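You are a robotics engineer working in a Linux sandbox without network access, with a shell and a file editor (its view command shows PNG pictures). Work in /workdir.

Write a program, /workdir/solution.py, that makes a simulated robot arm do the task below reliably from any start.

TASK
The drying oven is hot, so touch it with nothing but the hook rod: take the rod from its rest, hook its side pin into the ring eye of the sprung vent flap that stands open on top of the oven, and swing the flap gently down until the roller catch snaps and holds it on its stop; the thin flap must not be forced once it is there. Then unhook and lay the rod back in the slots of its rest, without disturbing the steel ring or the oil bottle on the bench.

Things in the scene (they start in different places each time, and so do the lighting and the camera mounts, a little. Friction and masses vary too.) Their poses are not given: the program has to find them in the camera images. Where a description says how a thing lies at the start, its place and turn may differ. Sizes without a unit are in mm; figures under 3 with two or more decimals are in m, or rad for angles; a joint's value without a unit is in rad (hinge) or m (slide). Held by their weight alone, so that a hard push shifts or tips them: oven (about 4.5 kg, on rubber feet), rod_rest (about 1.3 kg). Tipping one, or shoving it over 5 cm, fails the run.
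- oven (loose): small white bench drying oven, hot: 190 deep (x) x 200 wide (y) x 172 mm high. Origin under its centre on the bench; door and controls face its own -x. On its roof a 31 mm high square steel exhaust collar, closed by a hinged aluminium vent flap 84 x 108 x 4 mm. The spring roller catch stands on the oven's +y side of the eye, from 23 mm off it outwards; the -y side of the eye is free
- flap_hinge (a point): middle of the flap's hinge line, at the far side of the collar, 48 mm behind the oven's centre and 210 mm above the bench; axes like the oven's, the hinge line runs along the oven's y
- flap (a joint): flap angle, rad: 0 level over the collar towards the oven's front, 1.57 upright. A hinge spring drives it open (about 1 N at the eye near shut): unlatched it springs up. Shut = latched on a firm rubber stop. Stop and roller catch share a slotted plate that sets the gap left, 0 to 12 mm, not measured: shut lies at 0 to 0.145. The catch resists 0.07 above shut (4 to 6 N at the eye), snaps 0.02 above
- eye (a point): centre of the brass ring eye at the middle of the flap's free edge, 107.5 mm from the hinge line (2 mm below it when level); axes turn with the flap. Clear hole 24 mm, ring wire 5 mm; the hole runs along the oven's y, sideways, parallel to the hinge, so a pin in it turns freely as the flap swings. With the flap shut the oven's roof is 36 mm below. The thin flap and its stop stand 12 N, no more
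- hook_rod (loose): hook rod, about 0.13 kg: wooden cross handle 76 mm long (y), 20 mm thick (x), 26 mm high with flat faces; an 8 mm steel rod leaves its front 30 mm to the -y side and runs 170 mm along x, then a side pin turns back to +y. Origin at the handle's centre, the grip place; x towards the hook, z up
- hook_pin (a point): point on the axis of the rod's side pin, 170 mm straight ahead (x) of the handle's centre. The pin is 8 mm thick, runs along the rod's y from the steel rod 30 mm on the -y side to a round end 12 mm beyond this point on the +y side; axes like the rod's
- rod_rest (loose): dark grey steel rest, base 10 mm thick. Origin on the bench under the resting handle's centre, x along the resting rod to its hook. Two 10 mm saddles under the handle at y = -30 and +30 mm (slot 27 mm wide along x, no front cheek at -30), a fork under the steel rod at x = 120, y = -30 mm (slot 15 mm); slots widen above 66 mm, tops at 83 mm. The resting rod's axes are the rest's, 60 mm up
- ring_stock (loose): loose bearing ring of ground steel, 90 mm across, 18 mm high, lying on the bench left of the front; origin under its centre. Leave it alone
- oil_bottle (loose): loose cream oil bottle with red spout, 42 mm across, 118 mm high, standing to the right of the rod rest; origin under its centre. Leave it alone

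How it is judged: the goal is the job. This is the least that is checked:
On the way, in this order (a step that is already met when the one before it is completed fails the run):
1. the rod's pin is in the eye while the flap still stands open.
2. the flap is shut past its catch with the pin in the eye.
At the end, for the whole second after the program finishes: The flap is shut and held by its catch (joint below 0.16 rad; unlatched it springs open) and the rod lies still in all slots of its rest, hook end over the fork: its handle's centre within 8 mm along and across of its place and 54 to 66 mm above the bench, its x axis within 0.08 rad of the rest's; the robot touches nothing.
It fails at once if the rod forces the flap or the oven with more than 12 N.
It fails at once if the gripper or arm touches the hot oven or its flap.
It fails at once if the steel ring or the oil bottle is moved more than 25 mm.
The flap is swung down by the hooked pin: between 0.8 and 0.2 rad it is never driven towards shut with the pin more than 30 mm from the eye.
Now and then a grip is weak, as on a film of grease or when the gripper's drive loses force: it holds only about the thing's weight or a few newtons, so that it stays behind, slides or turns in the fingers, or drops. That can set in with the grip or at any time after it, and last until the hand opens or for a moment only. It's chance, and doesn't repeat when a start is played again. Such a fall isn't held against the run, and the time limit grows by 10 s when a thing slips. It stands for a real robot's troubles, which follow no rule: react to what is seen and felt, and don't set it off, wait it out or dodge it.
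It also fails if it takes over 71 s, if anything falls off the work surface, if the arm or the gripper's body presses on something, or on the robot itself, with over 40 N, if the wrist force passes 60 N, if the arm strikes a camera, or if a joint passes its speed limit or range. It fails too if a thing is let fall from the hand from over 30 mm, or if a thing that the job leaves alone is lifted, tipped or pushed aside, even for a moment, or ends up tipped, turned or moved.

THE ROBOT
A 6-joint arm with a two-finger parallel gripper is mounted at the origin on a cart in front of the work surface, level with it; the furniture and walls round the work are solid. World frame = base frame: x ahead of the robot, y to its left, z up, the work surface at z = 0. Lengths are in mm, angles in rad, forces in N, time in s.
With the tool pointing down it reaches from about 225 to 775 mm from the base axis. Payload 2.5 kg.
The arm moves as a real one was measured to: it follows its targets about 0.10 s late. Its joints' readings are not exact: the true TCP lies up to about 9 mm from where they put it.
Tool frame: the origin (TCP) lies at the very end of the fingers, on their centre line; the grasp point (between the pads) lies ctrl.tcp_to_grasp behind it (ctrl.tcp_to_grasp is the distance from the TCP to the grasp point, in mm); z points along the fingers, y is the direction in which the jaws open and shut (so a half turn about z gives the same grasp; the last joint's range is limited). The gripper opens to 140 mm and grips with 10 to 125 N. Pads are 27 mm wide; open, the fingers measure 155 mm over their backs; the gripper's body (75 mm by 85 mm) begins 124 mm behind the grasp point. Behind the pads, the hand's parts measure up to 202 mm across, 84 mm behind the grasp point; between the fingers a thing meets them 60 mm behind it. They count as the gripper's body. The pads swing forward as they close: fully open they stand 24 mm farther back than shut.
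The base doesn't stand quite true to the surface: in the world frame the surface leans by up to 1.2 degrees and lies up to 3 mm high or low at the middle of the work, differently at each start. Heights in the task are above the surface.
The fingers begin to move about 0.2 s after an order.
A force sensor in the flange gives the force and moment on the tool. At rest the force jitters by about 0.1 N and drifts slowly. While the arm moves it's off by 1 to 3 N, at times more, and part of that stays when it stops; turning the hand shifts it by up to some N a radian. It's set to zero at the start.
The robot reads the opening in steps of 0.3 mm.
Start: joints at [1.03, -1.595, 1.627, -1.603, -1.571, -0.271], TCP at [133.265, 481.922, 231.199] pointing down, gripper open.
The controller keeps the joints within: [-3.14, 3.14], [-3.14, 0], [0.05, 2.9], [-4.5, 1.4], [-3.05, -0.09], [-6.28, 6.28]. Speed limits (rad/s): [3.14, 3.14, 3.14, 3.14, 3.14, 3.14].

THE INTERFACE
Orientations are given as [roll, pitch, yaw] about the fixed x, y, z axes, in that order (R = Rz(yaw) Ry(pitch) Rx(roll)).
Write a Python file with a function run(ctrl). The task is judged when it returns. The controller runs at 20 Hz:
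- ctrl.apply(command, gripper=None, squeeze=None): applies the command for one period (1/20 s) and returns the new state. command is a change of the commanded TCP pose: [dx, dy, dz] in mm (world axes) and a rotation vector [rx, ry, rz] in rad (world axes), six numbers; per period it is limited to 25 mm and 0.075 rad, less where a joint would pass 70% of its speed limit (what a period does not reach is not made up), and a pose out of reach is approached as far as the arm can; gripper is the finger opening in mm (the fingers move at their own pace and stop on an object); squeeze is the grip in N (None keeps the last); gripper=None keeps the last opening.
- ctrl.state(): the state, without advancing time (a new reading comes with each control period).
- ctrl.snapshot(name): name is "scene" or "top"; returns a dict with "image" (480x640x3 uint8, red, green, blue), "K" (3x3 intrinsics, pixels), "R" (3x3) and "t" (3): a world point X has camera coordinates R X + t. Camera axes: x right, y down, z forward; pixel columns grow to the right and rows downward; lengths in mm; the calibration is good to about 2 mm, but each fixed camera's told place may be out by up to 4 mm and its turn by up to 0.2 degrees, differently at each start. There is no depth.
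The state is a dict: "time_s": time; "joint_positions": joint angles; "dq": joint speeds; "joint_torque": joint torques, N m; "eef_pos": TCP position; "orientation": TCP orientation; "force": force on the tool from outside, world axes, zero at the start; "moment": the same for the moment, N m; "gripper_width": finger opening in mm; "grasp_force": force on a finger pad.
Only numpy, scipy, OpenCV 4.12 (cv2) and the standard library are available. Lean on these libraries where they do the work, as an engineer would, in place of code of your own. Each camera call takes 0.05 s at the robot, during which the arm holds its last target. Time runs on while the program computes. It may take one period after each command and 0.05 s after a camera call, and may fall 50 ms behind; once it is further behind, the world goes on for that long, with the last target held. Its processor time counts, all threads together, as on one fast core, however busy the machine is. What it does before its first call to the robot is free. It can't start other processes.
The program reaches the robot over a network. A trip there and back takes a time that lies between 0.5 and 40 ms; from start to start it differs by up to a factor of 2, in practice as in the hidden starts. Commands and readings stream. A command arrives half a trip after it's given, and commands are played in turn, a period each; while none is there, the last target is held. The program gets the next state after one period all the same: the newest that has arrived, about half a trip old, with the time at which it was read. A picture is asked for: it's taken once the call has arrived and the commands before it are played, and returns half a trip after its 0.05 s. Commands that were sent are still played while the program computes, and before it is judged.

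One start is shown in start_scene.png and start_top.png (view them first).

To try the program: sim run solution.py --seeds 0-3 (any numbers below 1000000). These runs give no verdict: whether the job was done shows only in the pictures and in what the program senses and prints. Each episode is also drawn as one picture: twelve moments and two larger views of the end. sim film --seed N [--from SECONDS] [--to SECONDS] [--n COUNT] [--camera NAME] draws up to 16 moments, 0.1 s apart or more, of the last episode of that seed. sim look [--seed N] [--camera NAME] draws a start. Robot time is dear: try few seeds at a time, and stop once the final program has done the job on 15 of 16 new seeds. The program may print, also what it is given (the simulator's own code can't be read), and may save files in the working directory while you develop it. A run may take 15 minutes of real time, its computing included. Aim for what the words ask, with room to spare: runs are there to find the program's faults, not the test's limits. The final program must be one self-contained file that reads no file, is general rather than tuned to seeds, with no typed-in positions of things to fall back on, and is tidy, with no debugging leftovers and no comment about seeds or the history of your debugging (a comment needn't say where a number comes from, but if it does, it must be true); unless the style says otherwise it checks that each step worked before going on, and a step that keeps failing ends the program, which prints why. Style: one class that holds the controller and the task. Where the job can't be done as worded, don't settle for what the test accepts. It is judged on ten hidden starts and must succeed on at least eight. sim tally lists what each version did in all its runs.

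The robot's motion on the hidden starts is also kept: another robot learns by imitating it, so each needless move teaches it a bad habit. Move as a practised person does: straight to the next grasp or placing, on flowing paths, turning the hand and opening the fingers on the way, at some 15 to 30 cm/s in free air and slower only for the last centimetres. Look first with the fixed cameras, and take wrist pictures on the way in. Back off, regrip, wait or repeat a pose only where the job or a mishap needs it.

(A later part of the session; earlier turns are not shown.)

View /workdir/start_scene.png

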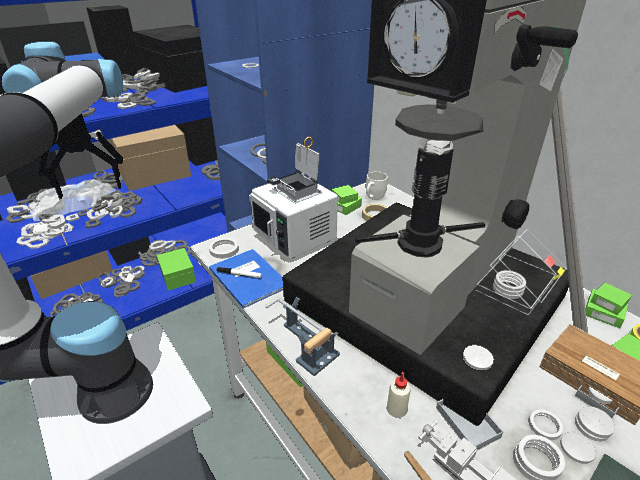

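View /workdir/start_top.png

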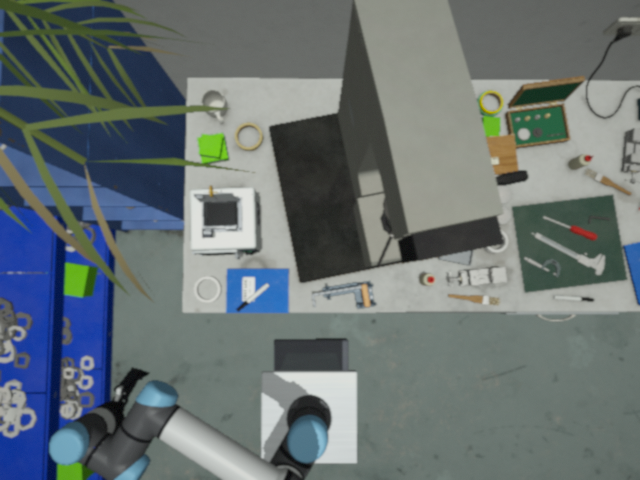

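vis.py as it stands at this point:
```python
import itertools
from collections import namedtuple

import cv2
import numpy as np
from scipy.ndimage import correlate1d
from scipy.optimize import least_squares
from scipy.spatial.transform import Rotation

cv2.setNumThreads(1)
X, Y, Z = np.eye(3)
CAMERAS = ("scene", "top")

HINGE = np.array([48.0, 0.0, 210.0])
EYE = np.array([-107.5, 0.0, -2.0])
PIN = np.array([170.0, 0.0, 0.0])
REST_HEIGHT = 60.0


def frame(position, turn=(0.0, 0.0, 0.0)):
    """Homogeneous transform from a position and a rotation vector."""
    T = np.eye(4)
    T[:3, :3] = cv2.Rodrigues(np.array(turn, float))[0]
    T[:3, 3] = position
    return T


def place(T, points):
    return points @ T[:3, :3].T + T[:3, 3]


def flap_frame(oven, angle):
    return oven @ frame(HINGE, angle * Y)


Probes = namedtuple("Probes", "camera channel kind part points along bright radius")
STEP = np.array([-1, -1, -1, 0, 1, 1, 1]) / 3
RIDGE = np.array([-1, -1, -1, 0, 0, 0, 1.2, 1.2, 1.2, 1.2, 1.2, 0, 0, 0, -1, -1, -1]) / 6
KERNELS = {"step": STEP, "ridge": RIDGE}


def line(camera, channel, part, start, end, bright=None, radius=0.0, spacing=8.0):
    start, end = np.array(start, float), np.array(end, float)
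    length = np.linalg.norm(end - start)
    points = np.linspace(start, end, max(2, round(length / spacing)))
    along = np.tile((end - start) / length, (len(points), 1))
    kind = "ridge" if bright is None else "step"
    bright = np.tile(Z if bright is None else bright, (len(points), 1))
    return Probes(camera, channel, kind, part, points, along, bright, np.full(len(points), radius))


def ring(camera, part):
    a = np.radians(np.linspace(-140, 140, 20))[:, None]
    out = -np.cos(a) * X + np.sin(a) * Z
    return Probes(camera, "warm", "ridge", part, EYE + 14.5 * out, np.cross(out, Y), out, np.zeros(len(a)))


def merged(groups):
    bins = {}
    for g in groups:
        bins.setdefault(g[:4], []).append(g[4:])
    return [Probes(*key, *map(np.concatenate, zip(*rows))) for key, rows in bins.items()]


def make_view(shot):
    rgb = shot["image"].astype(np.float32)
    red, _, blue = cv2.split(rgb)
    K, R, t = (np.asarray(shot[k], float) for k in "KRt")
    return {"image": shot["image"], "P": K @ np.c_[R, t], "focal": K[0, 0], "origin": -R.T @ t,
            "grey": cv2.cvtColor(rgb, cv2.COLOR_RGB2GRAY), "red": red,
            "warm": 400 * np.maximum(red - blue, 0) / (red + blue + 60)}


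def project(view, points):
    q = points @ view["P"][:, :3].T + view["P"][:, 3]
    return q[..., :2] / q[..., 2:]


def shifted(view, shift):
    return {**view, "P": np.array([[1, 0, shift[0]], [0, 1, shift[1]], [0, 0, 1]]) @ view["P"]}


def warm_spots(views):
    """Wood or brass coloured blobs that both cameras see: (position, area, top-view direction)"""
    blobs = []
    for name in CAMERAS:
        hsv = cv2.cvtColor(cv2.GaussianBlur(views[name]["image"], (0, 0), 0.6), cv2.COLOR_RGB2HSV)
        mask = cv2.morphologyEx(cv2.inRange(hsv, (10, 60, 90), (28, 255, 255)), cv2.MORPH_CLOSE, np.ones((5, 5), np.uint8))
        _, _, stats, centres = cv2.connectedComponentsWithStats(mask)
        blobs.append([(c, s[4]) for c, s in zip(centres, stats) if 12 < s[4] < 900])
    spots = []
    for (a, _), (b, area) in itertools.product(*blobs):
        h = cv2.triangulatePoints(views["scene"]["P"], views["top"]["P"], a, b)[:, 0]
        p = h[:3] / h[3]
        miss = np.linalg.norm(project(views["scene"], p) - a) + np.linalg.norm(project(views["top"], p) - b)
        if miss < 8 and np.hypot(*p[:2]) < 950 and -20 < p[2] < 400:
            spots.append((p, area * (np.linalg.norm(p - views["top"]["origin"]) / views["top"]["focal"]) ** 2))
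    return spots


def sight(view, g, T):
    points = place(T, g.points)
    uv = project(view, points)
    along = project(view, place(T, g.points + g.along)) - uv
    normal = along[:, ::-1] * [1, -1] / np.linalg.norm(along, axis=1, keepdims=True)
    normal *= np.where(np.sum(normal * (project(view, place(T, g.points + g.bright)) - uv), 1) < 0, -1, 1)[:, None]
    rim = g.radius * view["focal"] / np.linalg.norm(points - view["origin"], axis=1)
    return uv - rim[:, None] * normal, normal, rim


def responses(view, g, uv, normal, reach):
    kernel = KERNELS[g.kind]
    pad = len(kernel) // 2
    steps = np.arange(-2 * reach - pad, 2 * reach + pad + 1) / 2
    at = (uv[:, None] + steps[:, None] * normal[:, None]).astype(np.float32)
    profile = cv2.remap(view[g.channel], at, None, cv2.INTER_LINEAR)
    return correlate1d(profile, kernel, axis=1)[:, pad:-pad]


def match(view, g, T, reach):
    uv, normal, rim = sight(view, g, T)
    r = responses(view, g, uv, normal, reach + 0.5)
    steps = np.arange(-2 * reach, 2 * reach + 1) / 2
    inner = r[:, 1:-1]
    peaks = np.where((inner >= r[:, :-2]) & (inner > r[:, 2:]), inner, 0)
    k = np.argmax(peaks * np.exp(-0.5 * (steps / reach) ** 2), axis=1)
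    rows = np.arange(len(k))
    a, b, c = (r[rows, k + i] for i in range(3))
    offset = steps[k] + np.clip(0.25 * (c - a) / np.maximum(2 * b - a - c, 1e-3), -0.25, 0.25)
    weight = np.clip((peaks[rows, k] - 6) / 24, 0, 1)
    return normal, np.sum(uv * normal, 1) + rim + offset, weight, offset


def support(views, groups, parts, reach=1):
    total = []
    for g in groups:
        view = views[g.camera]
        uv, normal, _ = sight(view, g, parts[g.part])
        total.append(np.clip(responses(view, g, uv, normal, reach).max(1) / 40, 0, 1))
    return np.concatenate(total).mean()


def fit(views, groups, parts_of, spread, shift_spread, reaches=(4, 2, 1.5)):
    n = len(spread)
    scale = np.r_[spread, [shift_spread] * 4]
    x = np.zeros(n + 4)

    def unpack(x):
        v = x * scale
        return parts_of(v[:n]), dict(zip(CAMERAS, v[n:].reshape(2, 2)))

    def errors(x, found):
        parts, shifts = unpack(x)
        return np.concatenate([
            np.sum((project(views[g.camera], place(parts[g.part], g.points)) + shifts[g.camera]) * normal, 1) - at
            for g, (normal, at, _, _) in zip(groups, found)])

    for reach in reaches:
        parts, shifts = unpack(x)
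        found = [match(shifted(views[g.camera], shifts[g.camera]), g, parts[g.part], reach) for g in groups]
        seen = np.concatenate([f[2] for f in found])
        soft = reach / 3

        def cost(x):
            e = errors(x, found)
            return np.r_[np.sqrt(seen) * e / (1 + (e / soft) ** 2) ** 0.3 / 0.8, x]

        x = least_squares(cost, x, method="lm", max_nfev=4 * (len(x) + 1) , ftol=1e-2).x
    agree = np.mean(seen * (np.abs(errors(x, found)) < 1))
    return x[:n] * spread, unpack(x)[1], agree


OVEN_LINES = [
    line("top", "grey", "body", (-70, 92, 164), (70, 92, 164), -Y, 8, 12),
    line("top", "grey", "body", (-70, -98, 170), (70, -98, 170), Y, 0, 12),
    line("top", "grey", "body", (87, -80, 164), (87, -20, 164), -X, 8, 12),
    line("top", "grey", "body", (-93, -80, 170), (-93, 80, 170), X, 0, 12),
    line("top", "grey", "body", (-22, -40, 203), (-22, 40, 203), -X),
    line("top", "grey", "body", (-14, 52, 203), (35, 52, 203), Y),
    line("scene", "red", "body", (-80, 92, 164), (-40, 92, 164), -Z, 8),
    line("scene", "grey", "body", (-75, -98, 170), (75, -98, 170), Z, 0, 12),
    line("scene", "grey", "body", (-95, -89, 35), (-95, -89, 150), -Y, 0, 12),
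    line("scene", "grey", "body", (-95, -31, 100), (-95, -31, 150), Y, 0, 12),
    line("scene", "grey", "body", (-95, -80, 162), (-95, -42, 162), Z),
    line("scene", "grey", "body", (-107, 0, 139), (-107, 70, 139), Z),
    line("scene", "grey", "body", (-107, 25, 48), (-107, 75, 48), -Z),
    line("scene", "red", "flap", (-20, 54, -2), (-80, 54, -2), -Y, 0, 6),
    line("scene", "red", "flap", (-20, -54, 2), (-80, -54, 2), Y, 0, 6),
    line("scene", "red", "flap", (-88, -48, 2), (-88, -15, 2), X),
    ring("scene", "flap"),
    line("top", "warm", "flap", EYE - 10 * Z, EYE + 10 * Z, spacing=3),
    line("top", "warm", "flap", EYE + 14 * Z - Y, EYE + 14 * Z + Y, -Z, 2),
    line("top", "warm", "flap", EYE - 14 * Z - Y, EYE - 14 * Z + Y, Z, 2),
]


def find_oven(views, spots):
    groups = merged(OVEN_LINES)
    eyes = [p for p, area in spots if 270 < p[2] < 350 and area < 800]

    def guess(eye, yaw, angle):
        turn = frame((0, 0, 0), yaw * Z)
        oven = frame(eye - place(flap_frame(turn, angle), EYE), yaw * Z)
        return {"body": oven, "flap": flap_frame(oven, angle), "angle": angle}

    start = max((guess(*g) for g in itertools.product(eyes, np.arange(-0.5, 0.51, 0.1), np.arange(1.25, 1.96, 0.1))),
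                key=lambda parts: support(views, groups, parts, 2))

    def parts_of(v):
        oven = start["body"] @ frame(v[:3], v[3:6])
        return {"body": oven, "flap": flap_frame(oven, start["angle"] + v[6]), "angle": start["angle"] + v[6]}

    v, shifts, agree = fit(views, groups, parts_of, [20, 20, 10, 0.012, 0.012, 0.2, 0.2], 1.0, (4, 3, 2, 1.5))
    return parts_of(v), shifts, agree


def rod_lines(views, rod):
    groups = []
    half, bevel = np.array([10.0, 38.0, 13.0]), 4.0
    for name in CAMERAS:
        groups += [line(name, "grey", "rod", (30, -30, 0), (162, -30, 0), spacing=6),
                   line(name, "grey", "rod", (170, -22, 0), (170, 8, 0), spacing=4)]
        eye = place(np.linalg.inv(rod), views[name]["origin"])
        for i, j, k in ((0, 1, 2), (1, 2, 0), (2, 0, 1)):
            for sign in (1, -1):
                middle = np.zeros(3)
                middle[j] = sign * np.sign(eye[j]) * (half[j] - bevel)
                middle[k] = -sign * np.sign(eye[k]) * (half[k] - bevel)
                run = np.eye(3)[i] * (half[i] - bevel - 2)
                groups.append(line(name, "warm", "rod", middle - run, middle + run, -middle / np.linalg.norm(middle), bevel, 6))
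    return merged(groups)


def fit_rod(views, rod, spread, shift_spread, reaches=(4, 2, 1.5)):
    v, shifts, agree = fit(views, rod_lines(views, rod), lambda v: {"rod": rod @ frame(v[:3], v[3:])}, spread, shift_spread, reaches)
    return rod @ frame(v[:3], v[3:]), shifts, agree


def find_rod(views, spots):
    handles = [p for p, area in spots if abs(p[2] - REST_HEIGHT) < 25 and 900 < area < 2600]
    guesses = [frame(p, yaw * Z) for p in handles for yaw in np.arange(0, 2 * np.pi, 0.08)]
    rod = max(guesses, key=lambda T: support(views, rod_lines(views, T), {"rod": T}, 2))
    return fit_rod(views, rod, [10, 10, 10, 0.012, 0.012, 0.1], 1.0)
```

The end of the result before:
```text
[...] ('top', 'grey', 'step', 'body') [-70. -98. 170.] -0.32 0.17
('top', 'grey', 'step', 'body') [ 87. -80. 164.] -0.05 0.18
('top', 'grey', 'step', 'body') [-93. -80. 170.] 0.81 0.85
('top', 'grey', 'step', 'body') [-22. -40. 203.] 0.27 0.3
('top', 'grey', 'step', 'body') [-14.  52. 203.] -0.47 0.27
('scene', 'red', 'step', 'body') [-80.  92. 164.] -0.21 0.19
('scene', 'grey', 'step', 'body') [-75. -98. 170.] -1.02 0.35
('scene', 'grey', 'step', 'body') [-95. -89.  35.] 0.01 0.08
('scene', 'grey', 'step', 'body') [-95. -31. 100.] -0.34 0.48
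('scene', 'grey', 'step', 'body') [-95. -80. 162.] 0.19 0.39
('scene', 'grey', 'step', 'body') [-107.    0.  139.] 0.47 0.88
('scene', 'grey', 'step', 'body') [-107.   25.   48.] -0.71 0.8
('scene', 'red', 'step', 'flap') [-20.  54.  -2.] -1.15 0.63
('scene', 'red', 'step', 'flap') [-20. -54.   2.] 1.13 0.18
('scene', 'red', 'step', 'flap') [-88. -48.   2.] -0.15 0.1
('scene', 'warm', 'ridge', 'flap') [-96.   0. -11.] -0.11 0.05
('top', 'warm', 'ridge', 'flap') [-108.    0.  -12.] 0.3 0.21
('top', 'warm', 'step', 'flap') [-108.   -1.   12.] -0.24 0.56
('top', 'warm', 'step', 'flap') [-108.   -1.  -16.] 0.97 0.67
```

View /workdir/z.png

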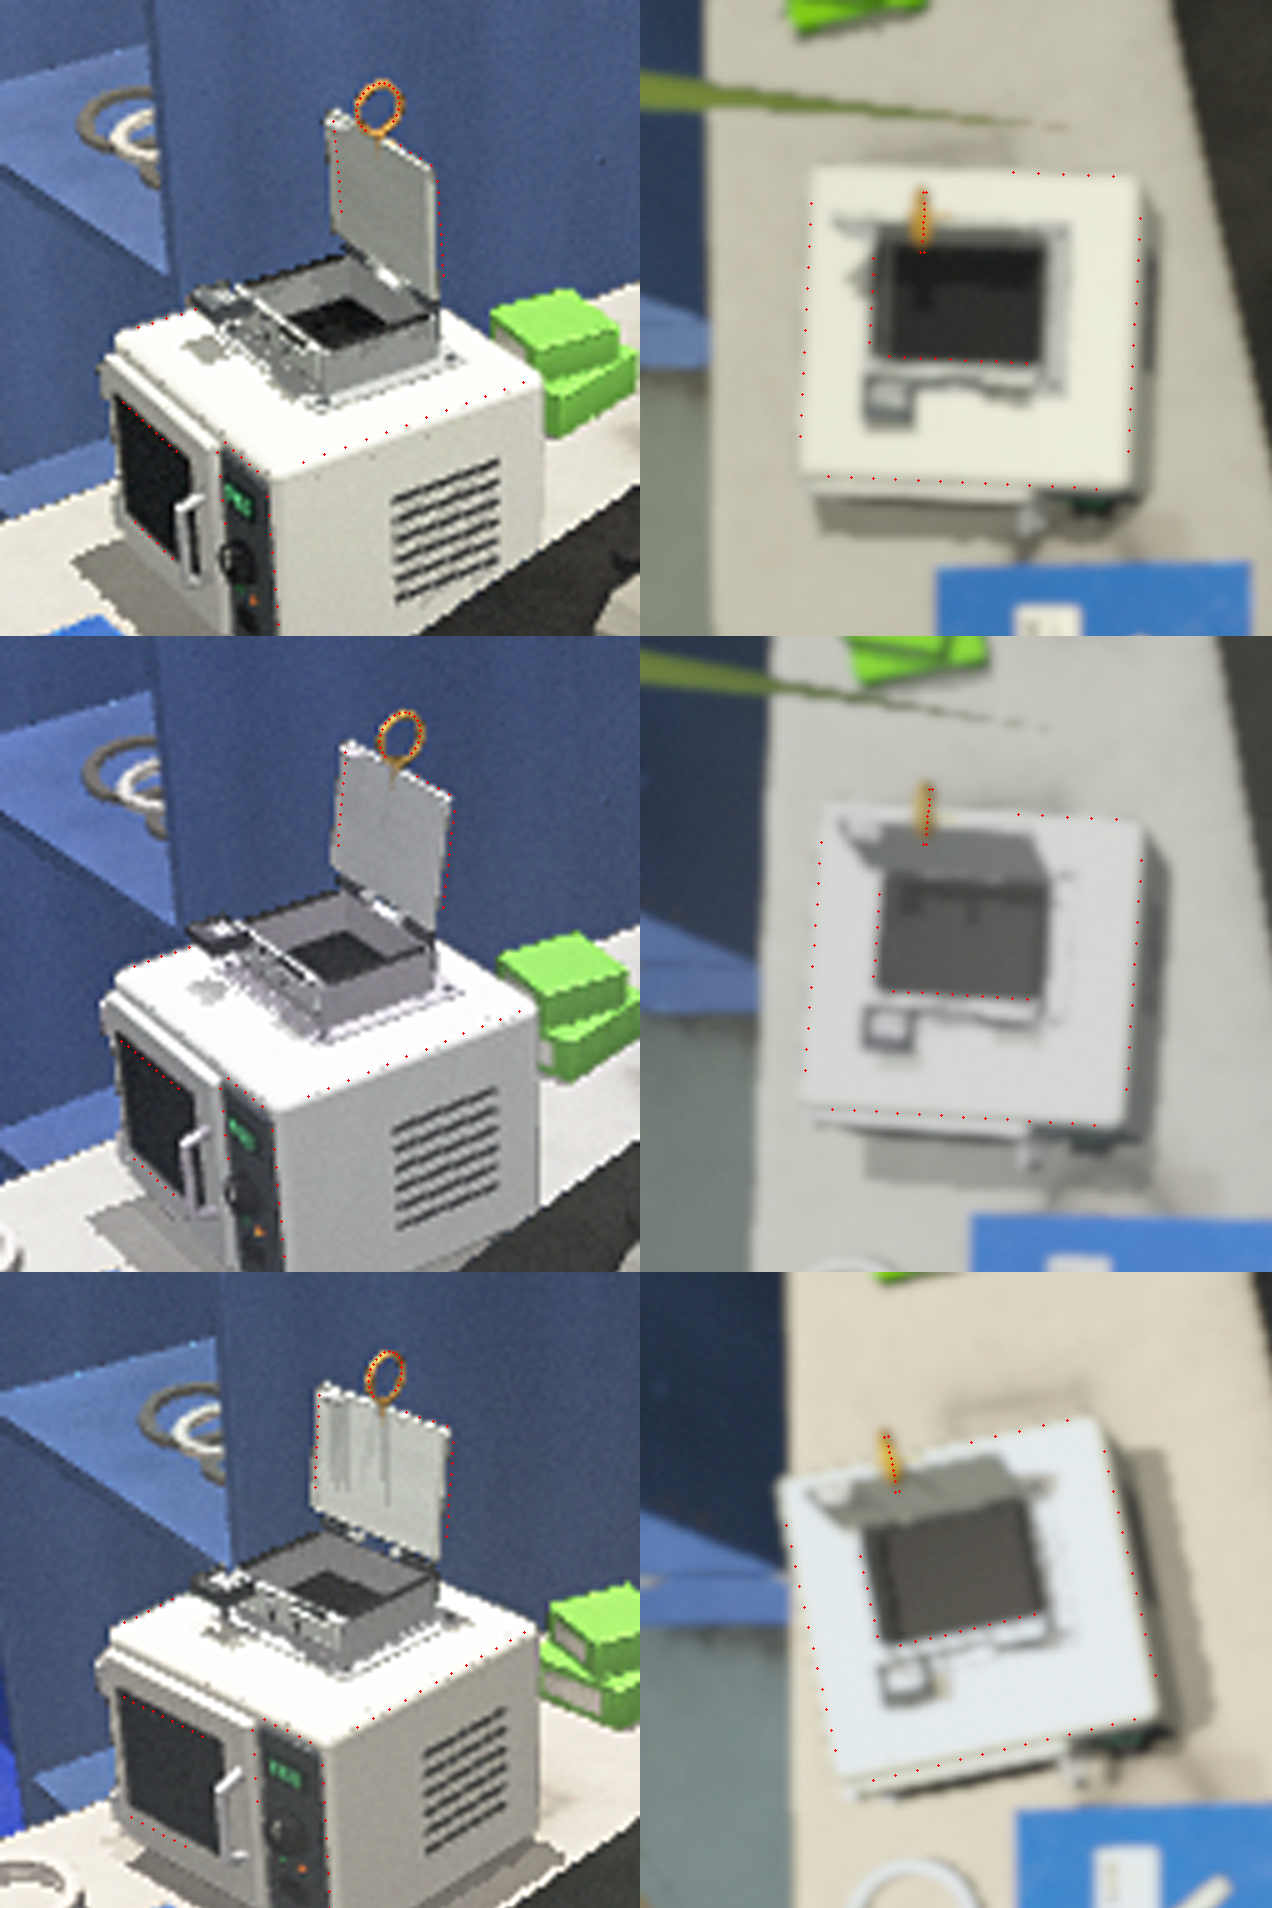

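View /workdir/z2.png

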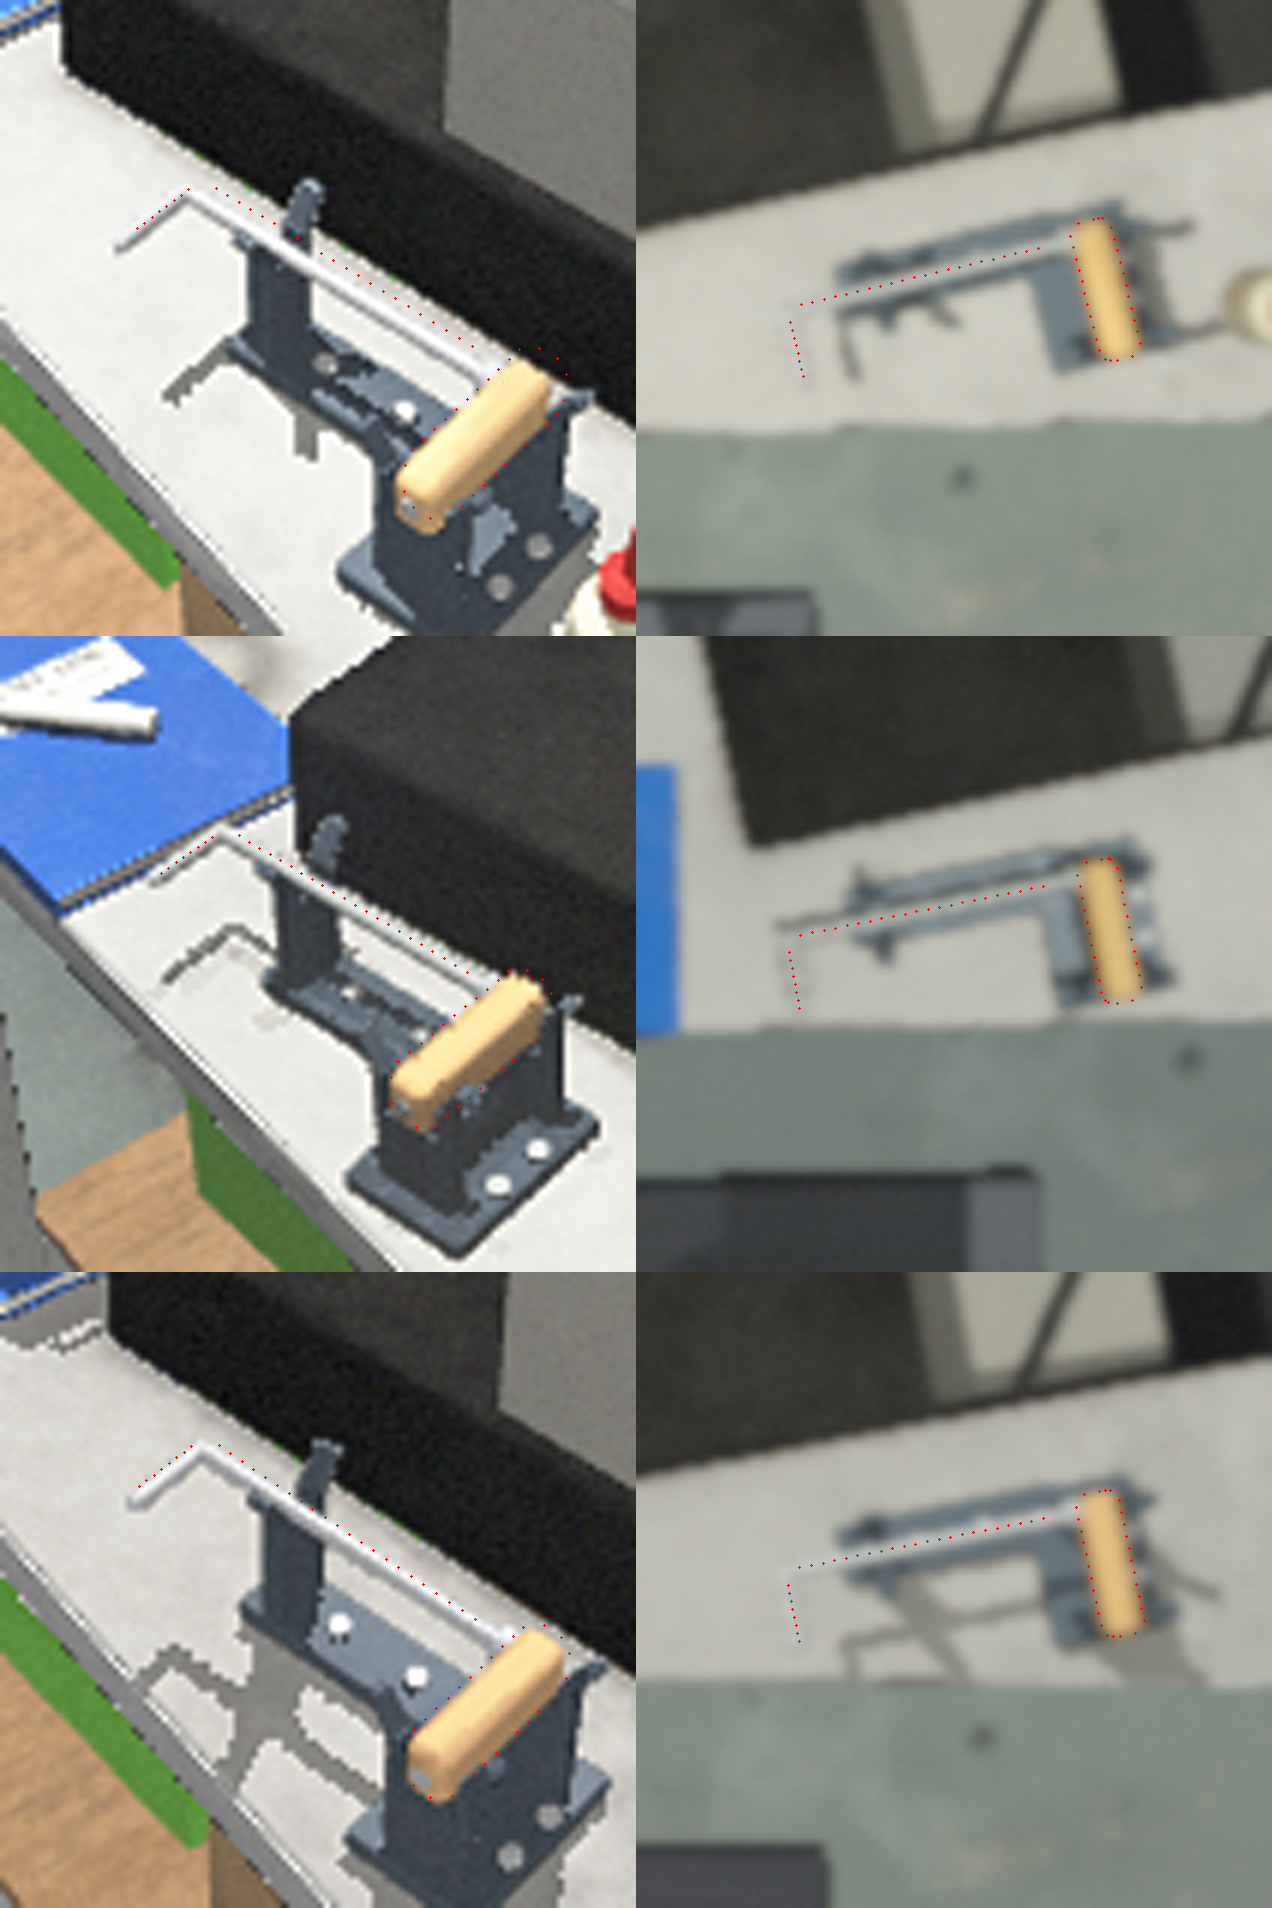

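```bash
cd /workdir; python3 - <<'E'
s=open('vis.py').read()
s=s.replace('''        groups += [line(name, "grey", "rod", (30, -30, 0), (162, -30, 0), spacing=6),
                   line(name, "grey", "rod", (170, -22, 0), (170, 8, 0), spacing=4)]
''','''        lit, below = (rod[2, :3], 1.5) if name == "scene" else (None, 0.0)
        groups += [line(name, "grey", "rod", (30, -30, 0), (162, -30, 0), lit, below, 6),
                   line(name, "grey", "rod", (170, -22, 0), (170, 8, 0), lit, below, 4)]
''')
s=s.replace('(-20, 54, -2), (-80, 54, -2)','(-20, 54, -4), (-80, 54, -4)').replace('(-20, -54, 2), (-80, -54, 2)','(-20, -54, -1), (-80, -54, -1)').replace('(-88, -48, 2), (-88, -15, 2)','(-88, -48, 0), (-88, -15, 0)')
open('vis.py','w').write(s)
E
python3 t1.py | head -12
cat > mot.py <<'E'
from scipy.interpolate import BSpline
PERIOD = 0.05


def turn_between(A, B):
    return cv2.Rodrigues(B[:3, :3] @ A[:3, :3].T)[0][:, 0]


def moved(T, offset):
    return frame(offset) @ T


def plan(poses, speed, first=np.inf, last=np.inf, accel=600.0):
    start = poses[0]
    knots = np.array([np.r_[T[:3, 3], turn_between(start, T)] for T in poses])
    k = min(2, len(knots) - 1)
    t = np.r_[[0] * k, np.linspace(0, 1, len(knots) - k + 1), [1] * k]
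    path = BSpline(t, knots, k)(np.linspace(0, 1, 200))
    d = np.diff(path, axis=0)
    ds = np.maximum(np.linalg.norm(d[:, :3], axis=1), 280 * np.linalg.norm(d[:, 3:], axis=1)) + 1e-6
    s = np.r_[0, np.cumsum(ds)]
    v = np.minimum.reduce([np.full(len(s), float(speed)), np.sqrt(2 * accel * s), np.sqrt(2 * accel * (s[-1] - s)),
                           np.sqrt(first ** 2 + 2 * accel * np.maximum(s - 20, 0)),
                           np.sqrt(last ** 2 + 2 * accel * np.maximum(s[-1] - s - 20, 0))])
    times = np.r_[0, np.cumsum(2 * ds / (v[1:] + v[:-1]))]
    ticks = np.arange(-1, np.ceil(times[-1] / PERIOD) + 3) * PERIOD
    rows = np.array([np.convolve(np.interp(ticks, times, c), np.ones(3) / 3, "valid") for c in path.T]).T
    turn = frame((0, 0, 0)); turn[:3, :3] = start[:3, :3]
    return [frame(r[:3], r[3:]) @ turn for r in rows[1:]]
E
cat > exp1.py <<'E'
import pickle
class Task:
    def __init__(s,ctrl):
        s.ctrl=ctrl;s.state=ctrl.state();s.cmd=s.hand();s.log=[];s.pics={};s.tag=''
    def hand(s):
        T=frame(s.state['eef_pos']);T[:3,:3]=Rotation.from_euler('xyz',s.state['orientation']).as_matrix();return T
    def step(s,T,**k):
        s.state=s.ctrl.apply(np.r_[T[:3,3]-s.cmd[:3,3],turn_between(s.cmd,T)],**k);s.cmd=T;s.log.append((s.tag,T,s.state))
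    def go(s,poses,speed,**k):
        for T in plan([s.cmd]+poses,speed,**k): s.step(T)
    def wait(s,n):
        for _ in range(n): s.step(s.cmd)
    def look(s,name):
        D={n:s.ctrl.snapshot(n) for n in CAMERAS};s.pics[name]=(D,s.hand());return {n:make_view(D[n]) for n in D}
def run(ctrl):
    s=Task(ctrl)
    V=s.look('start');sp=warm_spots(V);P,sh,ag=find_oven(V,sp);rod,sh2,ag2=find_rod(V,sp)
    yaw=np.arctan2(rod[1,0],rod[0,0]);rod=frame(rod[:3,3],yaw*Z)
    G=np.eye(4);G[:3,:3]=np.c_[-Y,-X,-Z];G[2,3]=-22
    g=rod@G
    s.step(s.cmd,gripper=50)
    s.tag='reach';s.go([moved(g,[0,0,130]),moved(g,[0,0,60])],280);s.wait(3);s.look('hover')
    s.tag='down';s.go([g],80);s.wait(3);s.look('down')
    s.tag='close';s.step(s.cmd,gripper=0,squeeze=100);s.wait(20);s.look('closed')
    s.tag='lift';s.go([moved(g,[0,0,60])],100);s.wait(4);s.look('lift')
    eye=place(P['flap'],EYE);oy=np.arctan2(P['body'][1,0],P['body'][0,0])
    pre=frame(eye,oy*Z)@frame([-170-20,-45,10])@G
    mid=frame([g[0,3]+10,0,300],(yaw*.7+oy*.3)*Z)@G
    s.tag='carry';s.go([mid,pre],250);s.wait(4);s.look('pre');s.wait(10)
    s.tag='back';s.go([mid,moved(g,[0,0,60])],250);s.wait(4);s.look('back')
    s.tag='put';s.go([g],50);s.wait(4);s.step(s.cmd,gripper=50);s.wait(15);s.go([moved(g,[0,0,100])],150);s.look('end')
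    pickle.dump((s.log,s.pics,P,sh,rod,sh2,G),open('out.pkl','wb'))
E
cat vis.py mot.py exp1.py > e.py; sim run e.py --seeds 2-2; cp out.pkl e2.pkl; ls pics
```

```text
0 [639.  247.2   6.3] [ 0.008 -0.005 -0.028] 1.697 [-0.  -0.7  0.6  0.5] 0.84 | [ 414.1 -190.8   63.7] [ 0.    -0.016  1.837] 0.89 [0.01 0.07 0.08]
1 [642.8 230.6  -3.5] [-0.002 -0.001 -0.059] 1.549 [ 1.4 -0.7  0.1  1.7] 0.82 | [ 429.3 -262.    60.5] [ 0.    -0.004  1.681] 0.87 [0.01 0.07 0.14]
2 [635.  251.6   3.6] [ 0.012 -0.007 -0.152] 1.613 [-0.4 -0.3  0.4 -0.2] 0.83 | [ 423.8 -289.2   56.8] [ 0.    -0.015  1.786] 0.89 [0.01 0.07 0.07]
3 [6.157e+02 2.590e+02 5.000e-01] [-0.005 -0.012  0.119] 1.446 [ 0.1 -0.4  0.5  0.3] 0.79 | [ 408.  -333.4   56.6] [-1.0e-03 -3.0e-03  1.7e+00] 0.86 [0.01 0.07 0.07]
4 [634.8 224.6   2.1] [-0.001  0.003 -0.043] 1.606 [ 0.4 -0.5  0.4  0.7] 0.78 | [ 408.4 -305.3   65.7] [ 1.000e-03 -6.000e-03  1.772e+00] 0.88 [0.01 0.07 0.14]
5 [639.9 306.3   7. ] [0.015 0.003 0.116] 1.429 [ 0.4 -0.1  0.2  0.8] 0.78 | [ 423.3 -318.    56.2] [-0.002 -0.014  1.853] 0.9 [0.01 0.07 0.07]
6 [649.5 250.3   5.3] [ 0.004  0.002 -0.041] 1.735 [ 0.1 -0.6  0.6  0.7] 0.77 | [ 424.  -304.1   67.5] [ 0.    -0.003  1.693] 0.87 [0.01 0.07 0.07]
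7 [634.1 295.9   9. ] [ 0.017  0.005 -0.132] 1.537 [ 0.2  0.5 -0.3  0.1] 0.75 | [ 403.2 -161.9   56.9] [-0.002 -0.015  1.758] 0.81 [0.01 0.07 0.07]
8 [622.8 274.2   1.8] [0.    0.002 0.191] 1.686 [ 0.7 -0.4  0.2  1. ] 0.76 | [ 411.5 -216.2   65.3] [ 0.    -0.     1.763] 0.87 [0.01 0.07 0.14]
9 [ 6.384e+02  2.656e+02 -3.000e-01] [-0.003  0.     0.179] 1.642 [-0.8 -0.5  1.2 -0.2] 0.78 | [ 424.1 -262.1   62.7] [ 0.    -0.006  1.751] 0.87 [0.01 0.07 0.08]
10 [622.2 316.3   7.9] [ 0.016  0.    -0.022] 1.602 [ 0.5 -0.3 -0.   0.8] 0.82 | [ 420.3 -209.8   65.6] [-0.    -0.014  1.845] 0.87 [0.01 0.07 0.07]
11 [624.2 247.8  -5.7] [-0.006 -0.015 -0.052] 1.471 [ 0.6 -0.4  0.3  0.7] 0.83 | [ 411.  -276.5   58.9] [-1.000e-03 -0.000e+00  1.779e+00] 0.87 [0.01 0.07 0.14]
seed 2: stopped at 15.44 s: the force at the wrist passed 60 N (15.44 s, 0.12 s of it while the program computed)
  peaks (forces smoothed over 0.04 s; joint_speed as a share of its limit): {'wrist_N': 61.05, 'joint_speed': 0.45}
seed 2 drawn, picture: /workdir/pics/film_14_2.png
1 run
film_14_2.png
look_2.png
cp: cannot stat 'out.pkl': No such file or directory
```

View /workdir/pics/film_14_2.png

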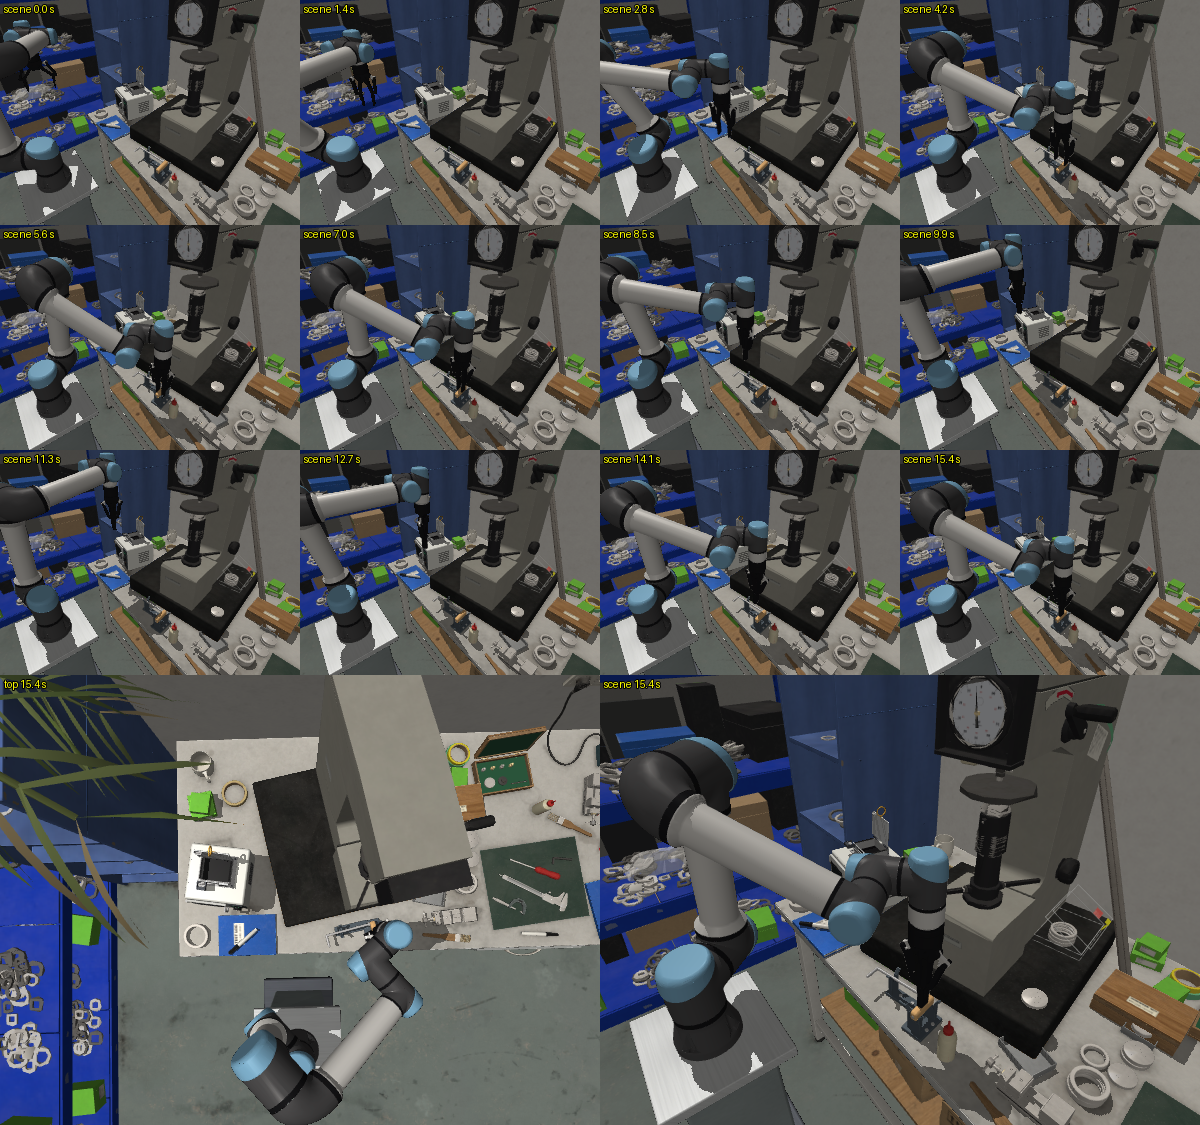

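```bash
cd /workdir; python3 - <<'E'
s=open('exp1.py').read()
s=s.replace("s.log.append((s.tag,T,s.state))","s.log.append((s.tag,T,s.state))\n        if np.linalg.norm(s.state['force'])>30: raise RuntimeError('force')")
s=s.replace("    s=Task(ctrl)\n","    s=Task(ctrl)\n    try: body(s)\n    finally: pickle.dump((s.log,s.pics,s.info),open('out.pkl','wb'))\ndef body(s):\n")
s=s.replace("    g=rod@G\n","    g=rod@G;s.info=(P,sh,rod,sh2,G)\n").replace("    pickle.dump((s.log,s.pics,P,sh,rod,sh2,G),open('out.pkl','wb'))\n","")
s=s.replace("s.look('lift')","s.look('lift')\n    if s.state['gripper_width']<10: return")
open('exp1.py','w').write(s)
E
cat vis.py mot.py exp1.py > e.py; sim run e.py --seeds 2-2; cp out.pkl e2.pkl
cat > show.py <<'E'
import pickle,sys,numpy as np
from scipy.spatial.transform import Rotation as R
np.set_printoptions(suppress=True,linewidth=200)
L=pickle.load(open(sys.argv[1],'rb'))[0];n=int(sys.argv[2]);tags=sys.argv[3:]
for i,(tag,T,s) in enumerate(L):
    if i%n==0 and (not tags or tag in tags): print(tag,'%.2f'%s['time_s'],T[:3,3].round(1),(s['eef_pos']-T[:3,3]).round(1),'F',s['force'].round(2),'M',s['moment'].round(3),round(s['gripper_width'],1),round(s['grasp_force'],1))
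E
python3 show.py e2.pkl 3
```

```text
seed 2: ran (8.92 s, 0.13 s of it while the program computed)
  peaks (forces smoothed over 0.04 s; joint_speed as a share of its limit): {'wrist_N': 11.71, 'joint_speed': 0.32}
seed 2 drawn, picture: /workdir/pics/film_15_2.png
1 run
 0.29 [133.2 481.9 231.2] [-0.  0.  0.] F [0.13 0.23 0.18] M [0.003 0.001 0.007] 139.9 0.0
reach 0.44 [136.2 474.2 230.5] [-1.7  4.5  0.3] F [ 0.03  0.23 -0.22] M [0.057 0.021 0.002] 139.9 0.0
reach 0.59 [143.  456.1 228.9] [-4.3 11.5  1. ] F [-0.16  1.07 -0.02] M [0.141 0.046 0.005] 105.2 0.0
reach 0.74 [154.7 424.9 226.2] [-7.  18.9  1.7] F [-0.47  1.01 -0.24] M [ 0.119  0.039 -0.001] 67.5 0.0
reach 0.89 [169.3 386.2 222.7] [-8.2 22.5  2.2] F [ 0.37 -0.49  0.71] M [ 0.026  0.012 -0.006] 49.9 0.0
reach 1.04 [184.1 347.  219. ] [-8.3 22.7  2.3] F [-0.61 -0.33  0.48] M [ 0.001 -0.003 -0.002] 49.9 0.0
reach 1.19 [198.8 307.9 215.2] [-8.2 22.7  2.4] F [-1.   -1.14  0.65] M [-0.007 -0.006 -0.001] 49.9 0.0
reach 1.34 [213.6 268.8 211.3] [-8.2 22.7  2.5] F [-0.39 -0.92 -0.87] M [ 0.001 -0.007 -0.011] 49.9 0.0
reach 1.49 [228.3 229.6 207.2] [-8.2 22.7  2.5] F [ 0.06 -0.61 -0.56] M [ 0.001 -0.01  -0.016] 49.9 0.0
reach 1.64 [243.  190.5 203. ] [-8.2 22.8  2.6] F [-0.03 -0.83 -0.31] M [-0.004 -0.006 -0.014] 49.9 0.0
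reach 1.79 [257.8 151.5 198.6] [-8.2 22.8  2.7] F [-1.01 -0.8  -0.4 ] M [-0.003 -0.015 -0.018] 49.9 0.0
reach 1.94 [272.5 112.4 193.9] [-8.2 22.8  2.8] F [-1.87 -0.73 -0.02] M [-0.006 -0.013 -0.022] 49.9 0.0
reach 2.09 [287.2  73.3 189.1] [-8.2 22.9  2.9] F [-0.76 -0.89 -0.11] M [-0.015 -0.019 -0.02 ] 49.9 0.0
reach 2.24 [301.9  34.3 184. ] [-8.2 22.9  3.1] F [-1.73 -0.54  0.09] M [-0.015 -0.017 -0.019] 49.9 0.0
reach 2.39 [316.6  -4.6 178.5] [-8.2 22.9  3.3] F [-1.69 -0.76 -0.09] M [-0.015 -0.027 -0.026] 49.9 0.0
reach 2.54 [331.2 -43.5 172.7] [-8.2 22.8  3.6] F [-1.3  -1.14  0.39] M [-0.014 -0.027 -0.03 ] 49.9 0.0
reach 2.69 [345.9 -82.4 166.3] [-8.2 22.8  3.9] F [-1.76 -1.15 -0.25] M [-0.024 -0.022 -0.025] 49.9 0.0
reach 2.84 [ 360.5 -121.2  159.4] [-8.2 22.7  4.3] F [-1.54 -1.26 -0.86] M [-0.016 -0.018 -0.023] 49.9 0.0
reach 2.99 [ 375.  -159.8  151.5] [-8.2 22.6  4.8] F [-1.19 -1.67  0.42] M [-0.025 -0.019 -0.023] 49.9 0.0
reach 3.14 [ 389.5 -198.1  142.4] [-8.2 22.4  5.6] F [-1.84 -1.87  0.24] M [-0.025 -0.024 -0.022] 49.9 0.0
reach 3.29 [ 403.7 -235.9  131.2] [-8.1 22.   6.9] F [-1.56 -1.8  -0.19] M [-0.03  -0.024 -0.031] 49.9 0.0
reach 3.44 [ 415.7 -267.6  117.9] [-6.5 17.6  8. ] F [-2.04 -1.66  0.74] M [-0.125 -0.053 -0.041] 49.9 0.0
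reach 3.59 [ 422.3 -285.1  104.4] [-3.5  9.2  7.8] F [-1.46 -2.67  0.18] M [-0.163 -0.08  -0.03 ] 49.9 0.0
reach 3.74 [ 423.8 -289.2   95.7] [-0.8  1.9  4.2] F [-1.89 -2.23 -0.39] M [-0.122 -0.057 -0.038] 49.9 0.0
reach 3.89 [ 423.8 -289.2   94.8] [-0.1  0.1  0.3] F [-2.02 -1.25  0.07] M [-0.039 -0.029 -0.037] 49.9 0.0
down 4.15 [ 423.8 -289.2   93.6] [-0.  -0.   1.2] F [-2.2  -1.29  0.71] M [-0.022 -0.026 -0.035] 49.9 0.0
down 4.30 [ 423.8 -289.2   84.2] [ 0.1 -0.1  6. ] F [-1.68 -1.66  0.65] M [-0.023 -0.031 -0.038] 49.9 0.0
down 4.45 [ 423.8 -289.2   72.2] [ 0.1 -0.   7. ] F [-2.01 -0.99  0.27] M [-0.027 -0.012 -0.036] 49.9 0.0
down 4.60 [ 423.8 -289.2   60.2] [ 0. -0.  7.] F [-1.91 -1.62  0.31] M [-0.009 -0.019 -0.041] 49.9 0.0
down 4.75 [ 423.8 -289.2   48.2] [ 0. -0.  7.] F [-2.15 -1.34  0.15] M [-0.019 -0.017 -0.038] 49.9 0.0
down 4.90 [ 423.8 -289.2   37.4] [0.  0.  5.9] F [-2.33 -1.57 -0.25] M [-0.022 -0.023 -0.022] 49.9 0.0
down 5.05 [ 423.8 -289.2   34.8] [-0.1  0.1  1. ] F [-2.5  -1.4  -0.32] M [-0.026 -0.016 -0.033] 49.9 0.0
down 5.20 [ 423.8 -289.2   34.8] [-0.  0. -0.] F [-2.08 -1.17 -0.06] M [-0.021 -0.022 -0.027] 49.9 0.0
close 5.46 [ 423.8 -289.2   34.8] [0. 0. 0.] F [-1.89 -1.35  0.13] M [-0.022 -0.023 -0.033] 49.9 0.0
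close 5.61 [ 423.8 -289.2   34.8] [ 0.1 -0.1  0.1] F [-1.56 -1.11 -0.04] M [ 0.061 -0.095 -0.04 ] 27.6 0.0
close 5.76 [ 423.8 -289.2   34.8] [ 0.4 -0.6  0.6] F [-1.73 -2.96  7.33] M [-0.311 -0.01  -0.046] 17.4 97.4
close 5.91 [ 423.8 -289.2   34.8] [ 0.3 -0.5  0.6] F [-1.94 -1.7   0.28] M [ 0.009 -0.035 -0.055] 18.5 53.9
close 6.06 [ 423.8 -289.2   34.8] [ 0.1 -0.2  0.2] F [-1.58 -3.29  0.54] M [-0.42  -0.188 -0.023] 19.9 3.9
close 6.21 [ 423.8 -289.2   34.8] [ 0.1 -0.2  0.1] F [-1.55 -2.96  0.45] M [-0.425 -0.172 -0.017] 19.9 3.8
close 6.36 [ 423.8 -289.2   34.8] [ 0.1 -0.2  0.1] F [-1.67 -3.08  0.21] M [-0.43  -0.185 -0.014] 19.9 3.8
lift 6.62 [ 423.8 -289.2   42. ] [-0.1 -0.1 -4.9] F [-1.87 -3.89 -1.35] M [-0.639 -0.168  0.009] 19.9 3.2
lift 6.77 [ 423.8 -289.2   56.5] [-0.  -0.1 -8.5] F [-1.02 -2.61 -1.07] M [-0.402 -0.114  0.005] 19.9 3.3
lift 6.92 [ 423.8 -289.2   71.5] [ 0.1 -0.1 -8.7] F [-1.8  -2.46 -0.06] M [-0.281 -0.086 -0.009] 19.7 3.7
lift 7.07 [ 423.8 -289.2   86.2] [ 0.1 -0.1 -8.5] F [-2.22 -1.52 -0.41] M [-0.012 -0.022 -0.032] 6.3 0.0
lift 7.22 [ 423.8 -289.2   94.3] [ 0.2 -0.1 -3.8] F [-2.03 -1.25  0.4 ] M [-0.006 -0.026 -0.031] 0.0 0.0
lift 7.37 [ 423.8 -289.2   94.8] [ 0.1 -0.1 -0.1] F [-2.31 -1.2  -0.1 ] M [-0.013 -0.026 -0.035] 0.0 0.0
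lift 7.52 [ 423.8 -289.2   94.8] [ 0. -0.  0.] F [-2.16 -1.28 -0.51] M [-0.013 -0.017 -0.042] 0.0 0.0
```

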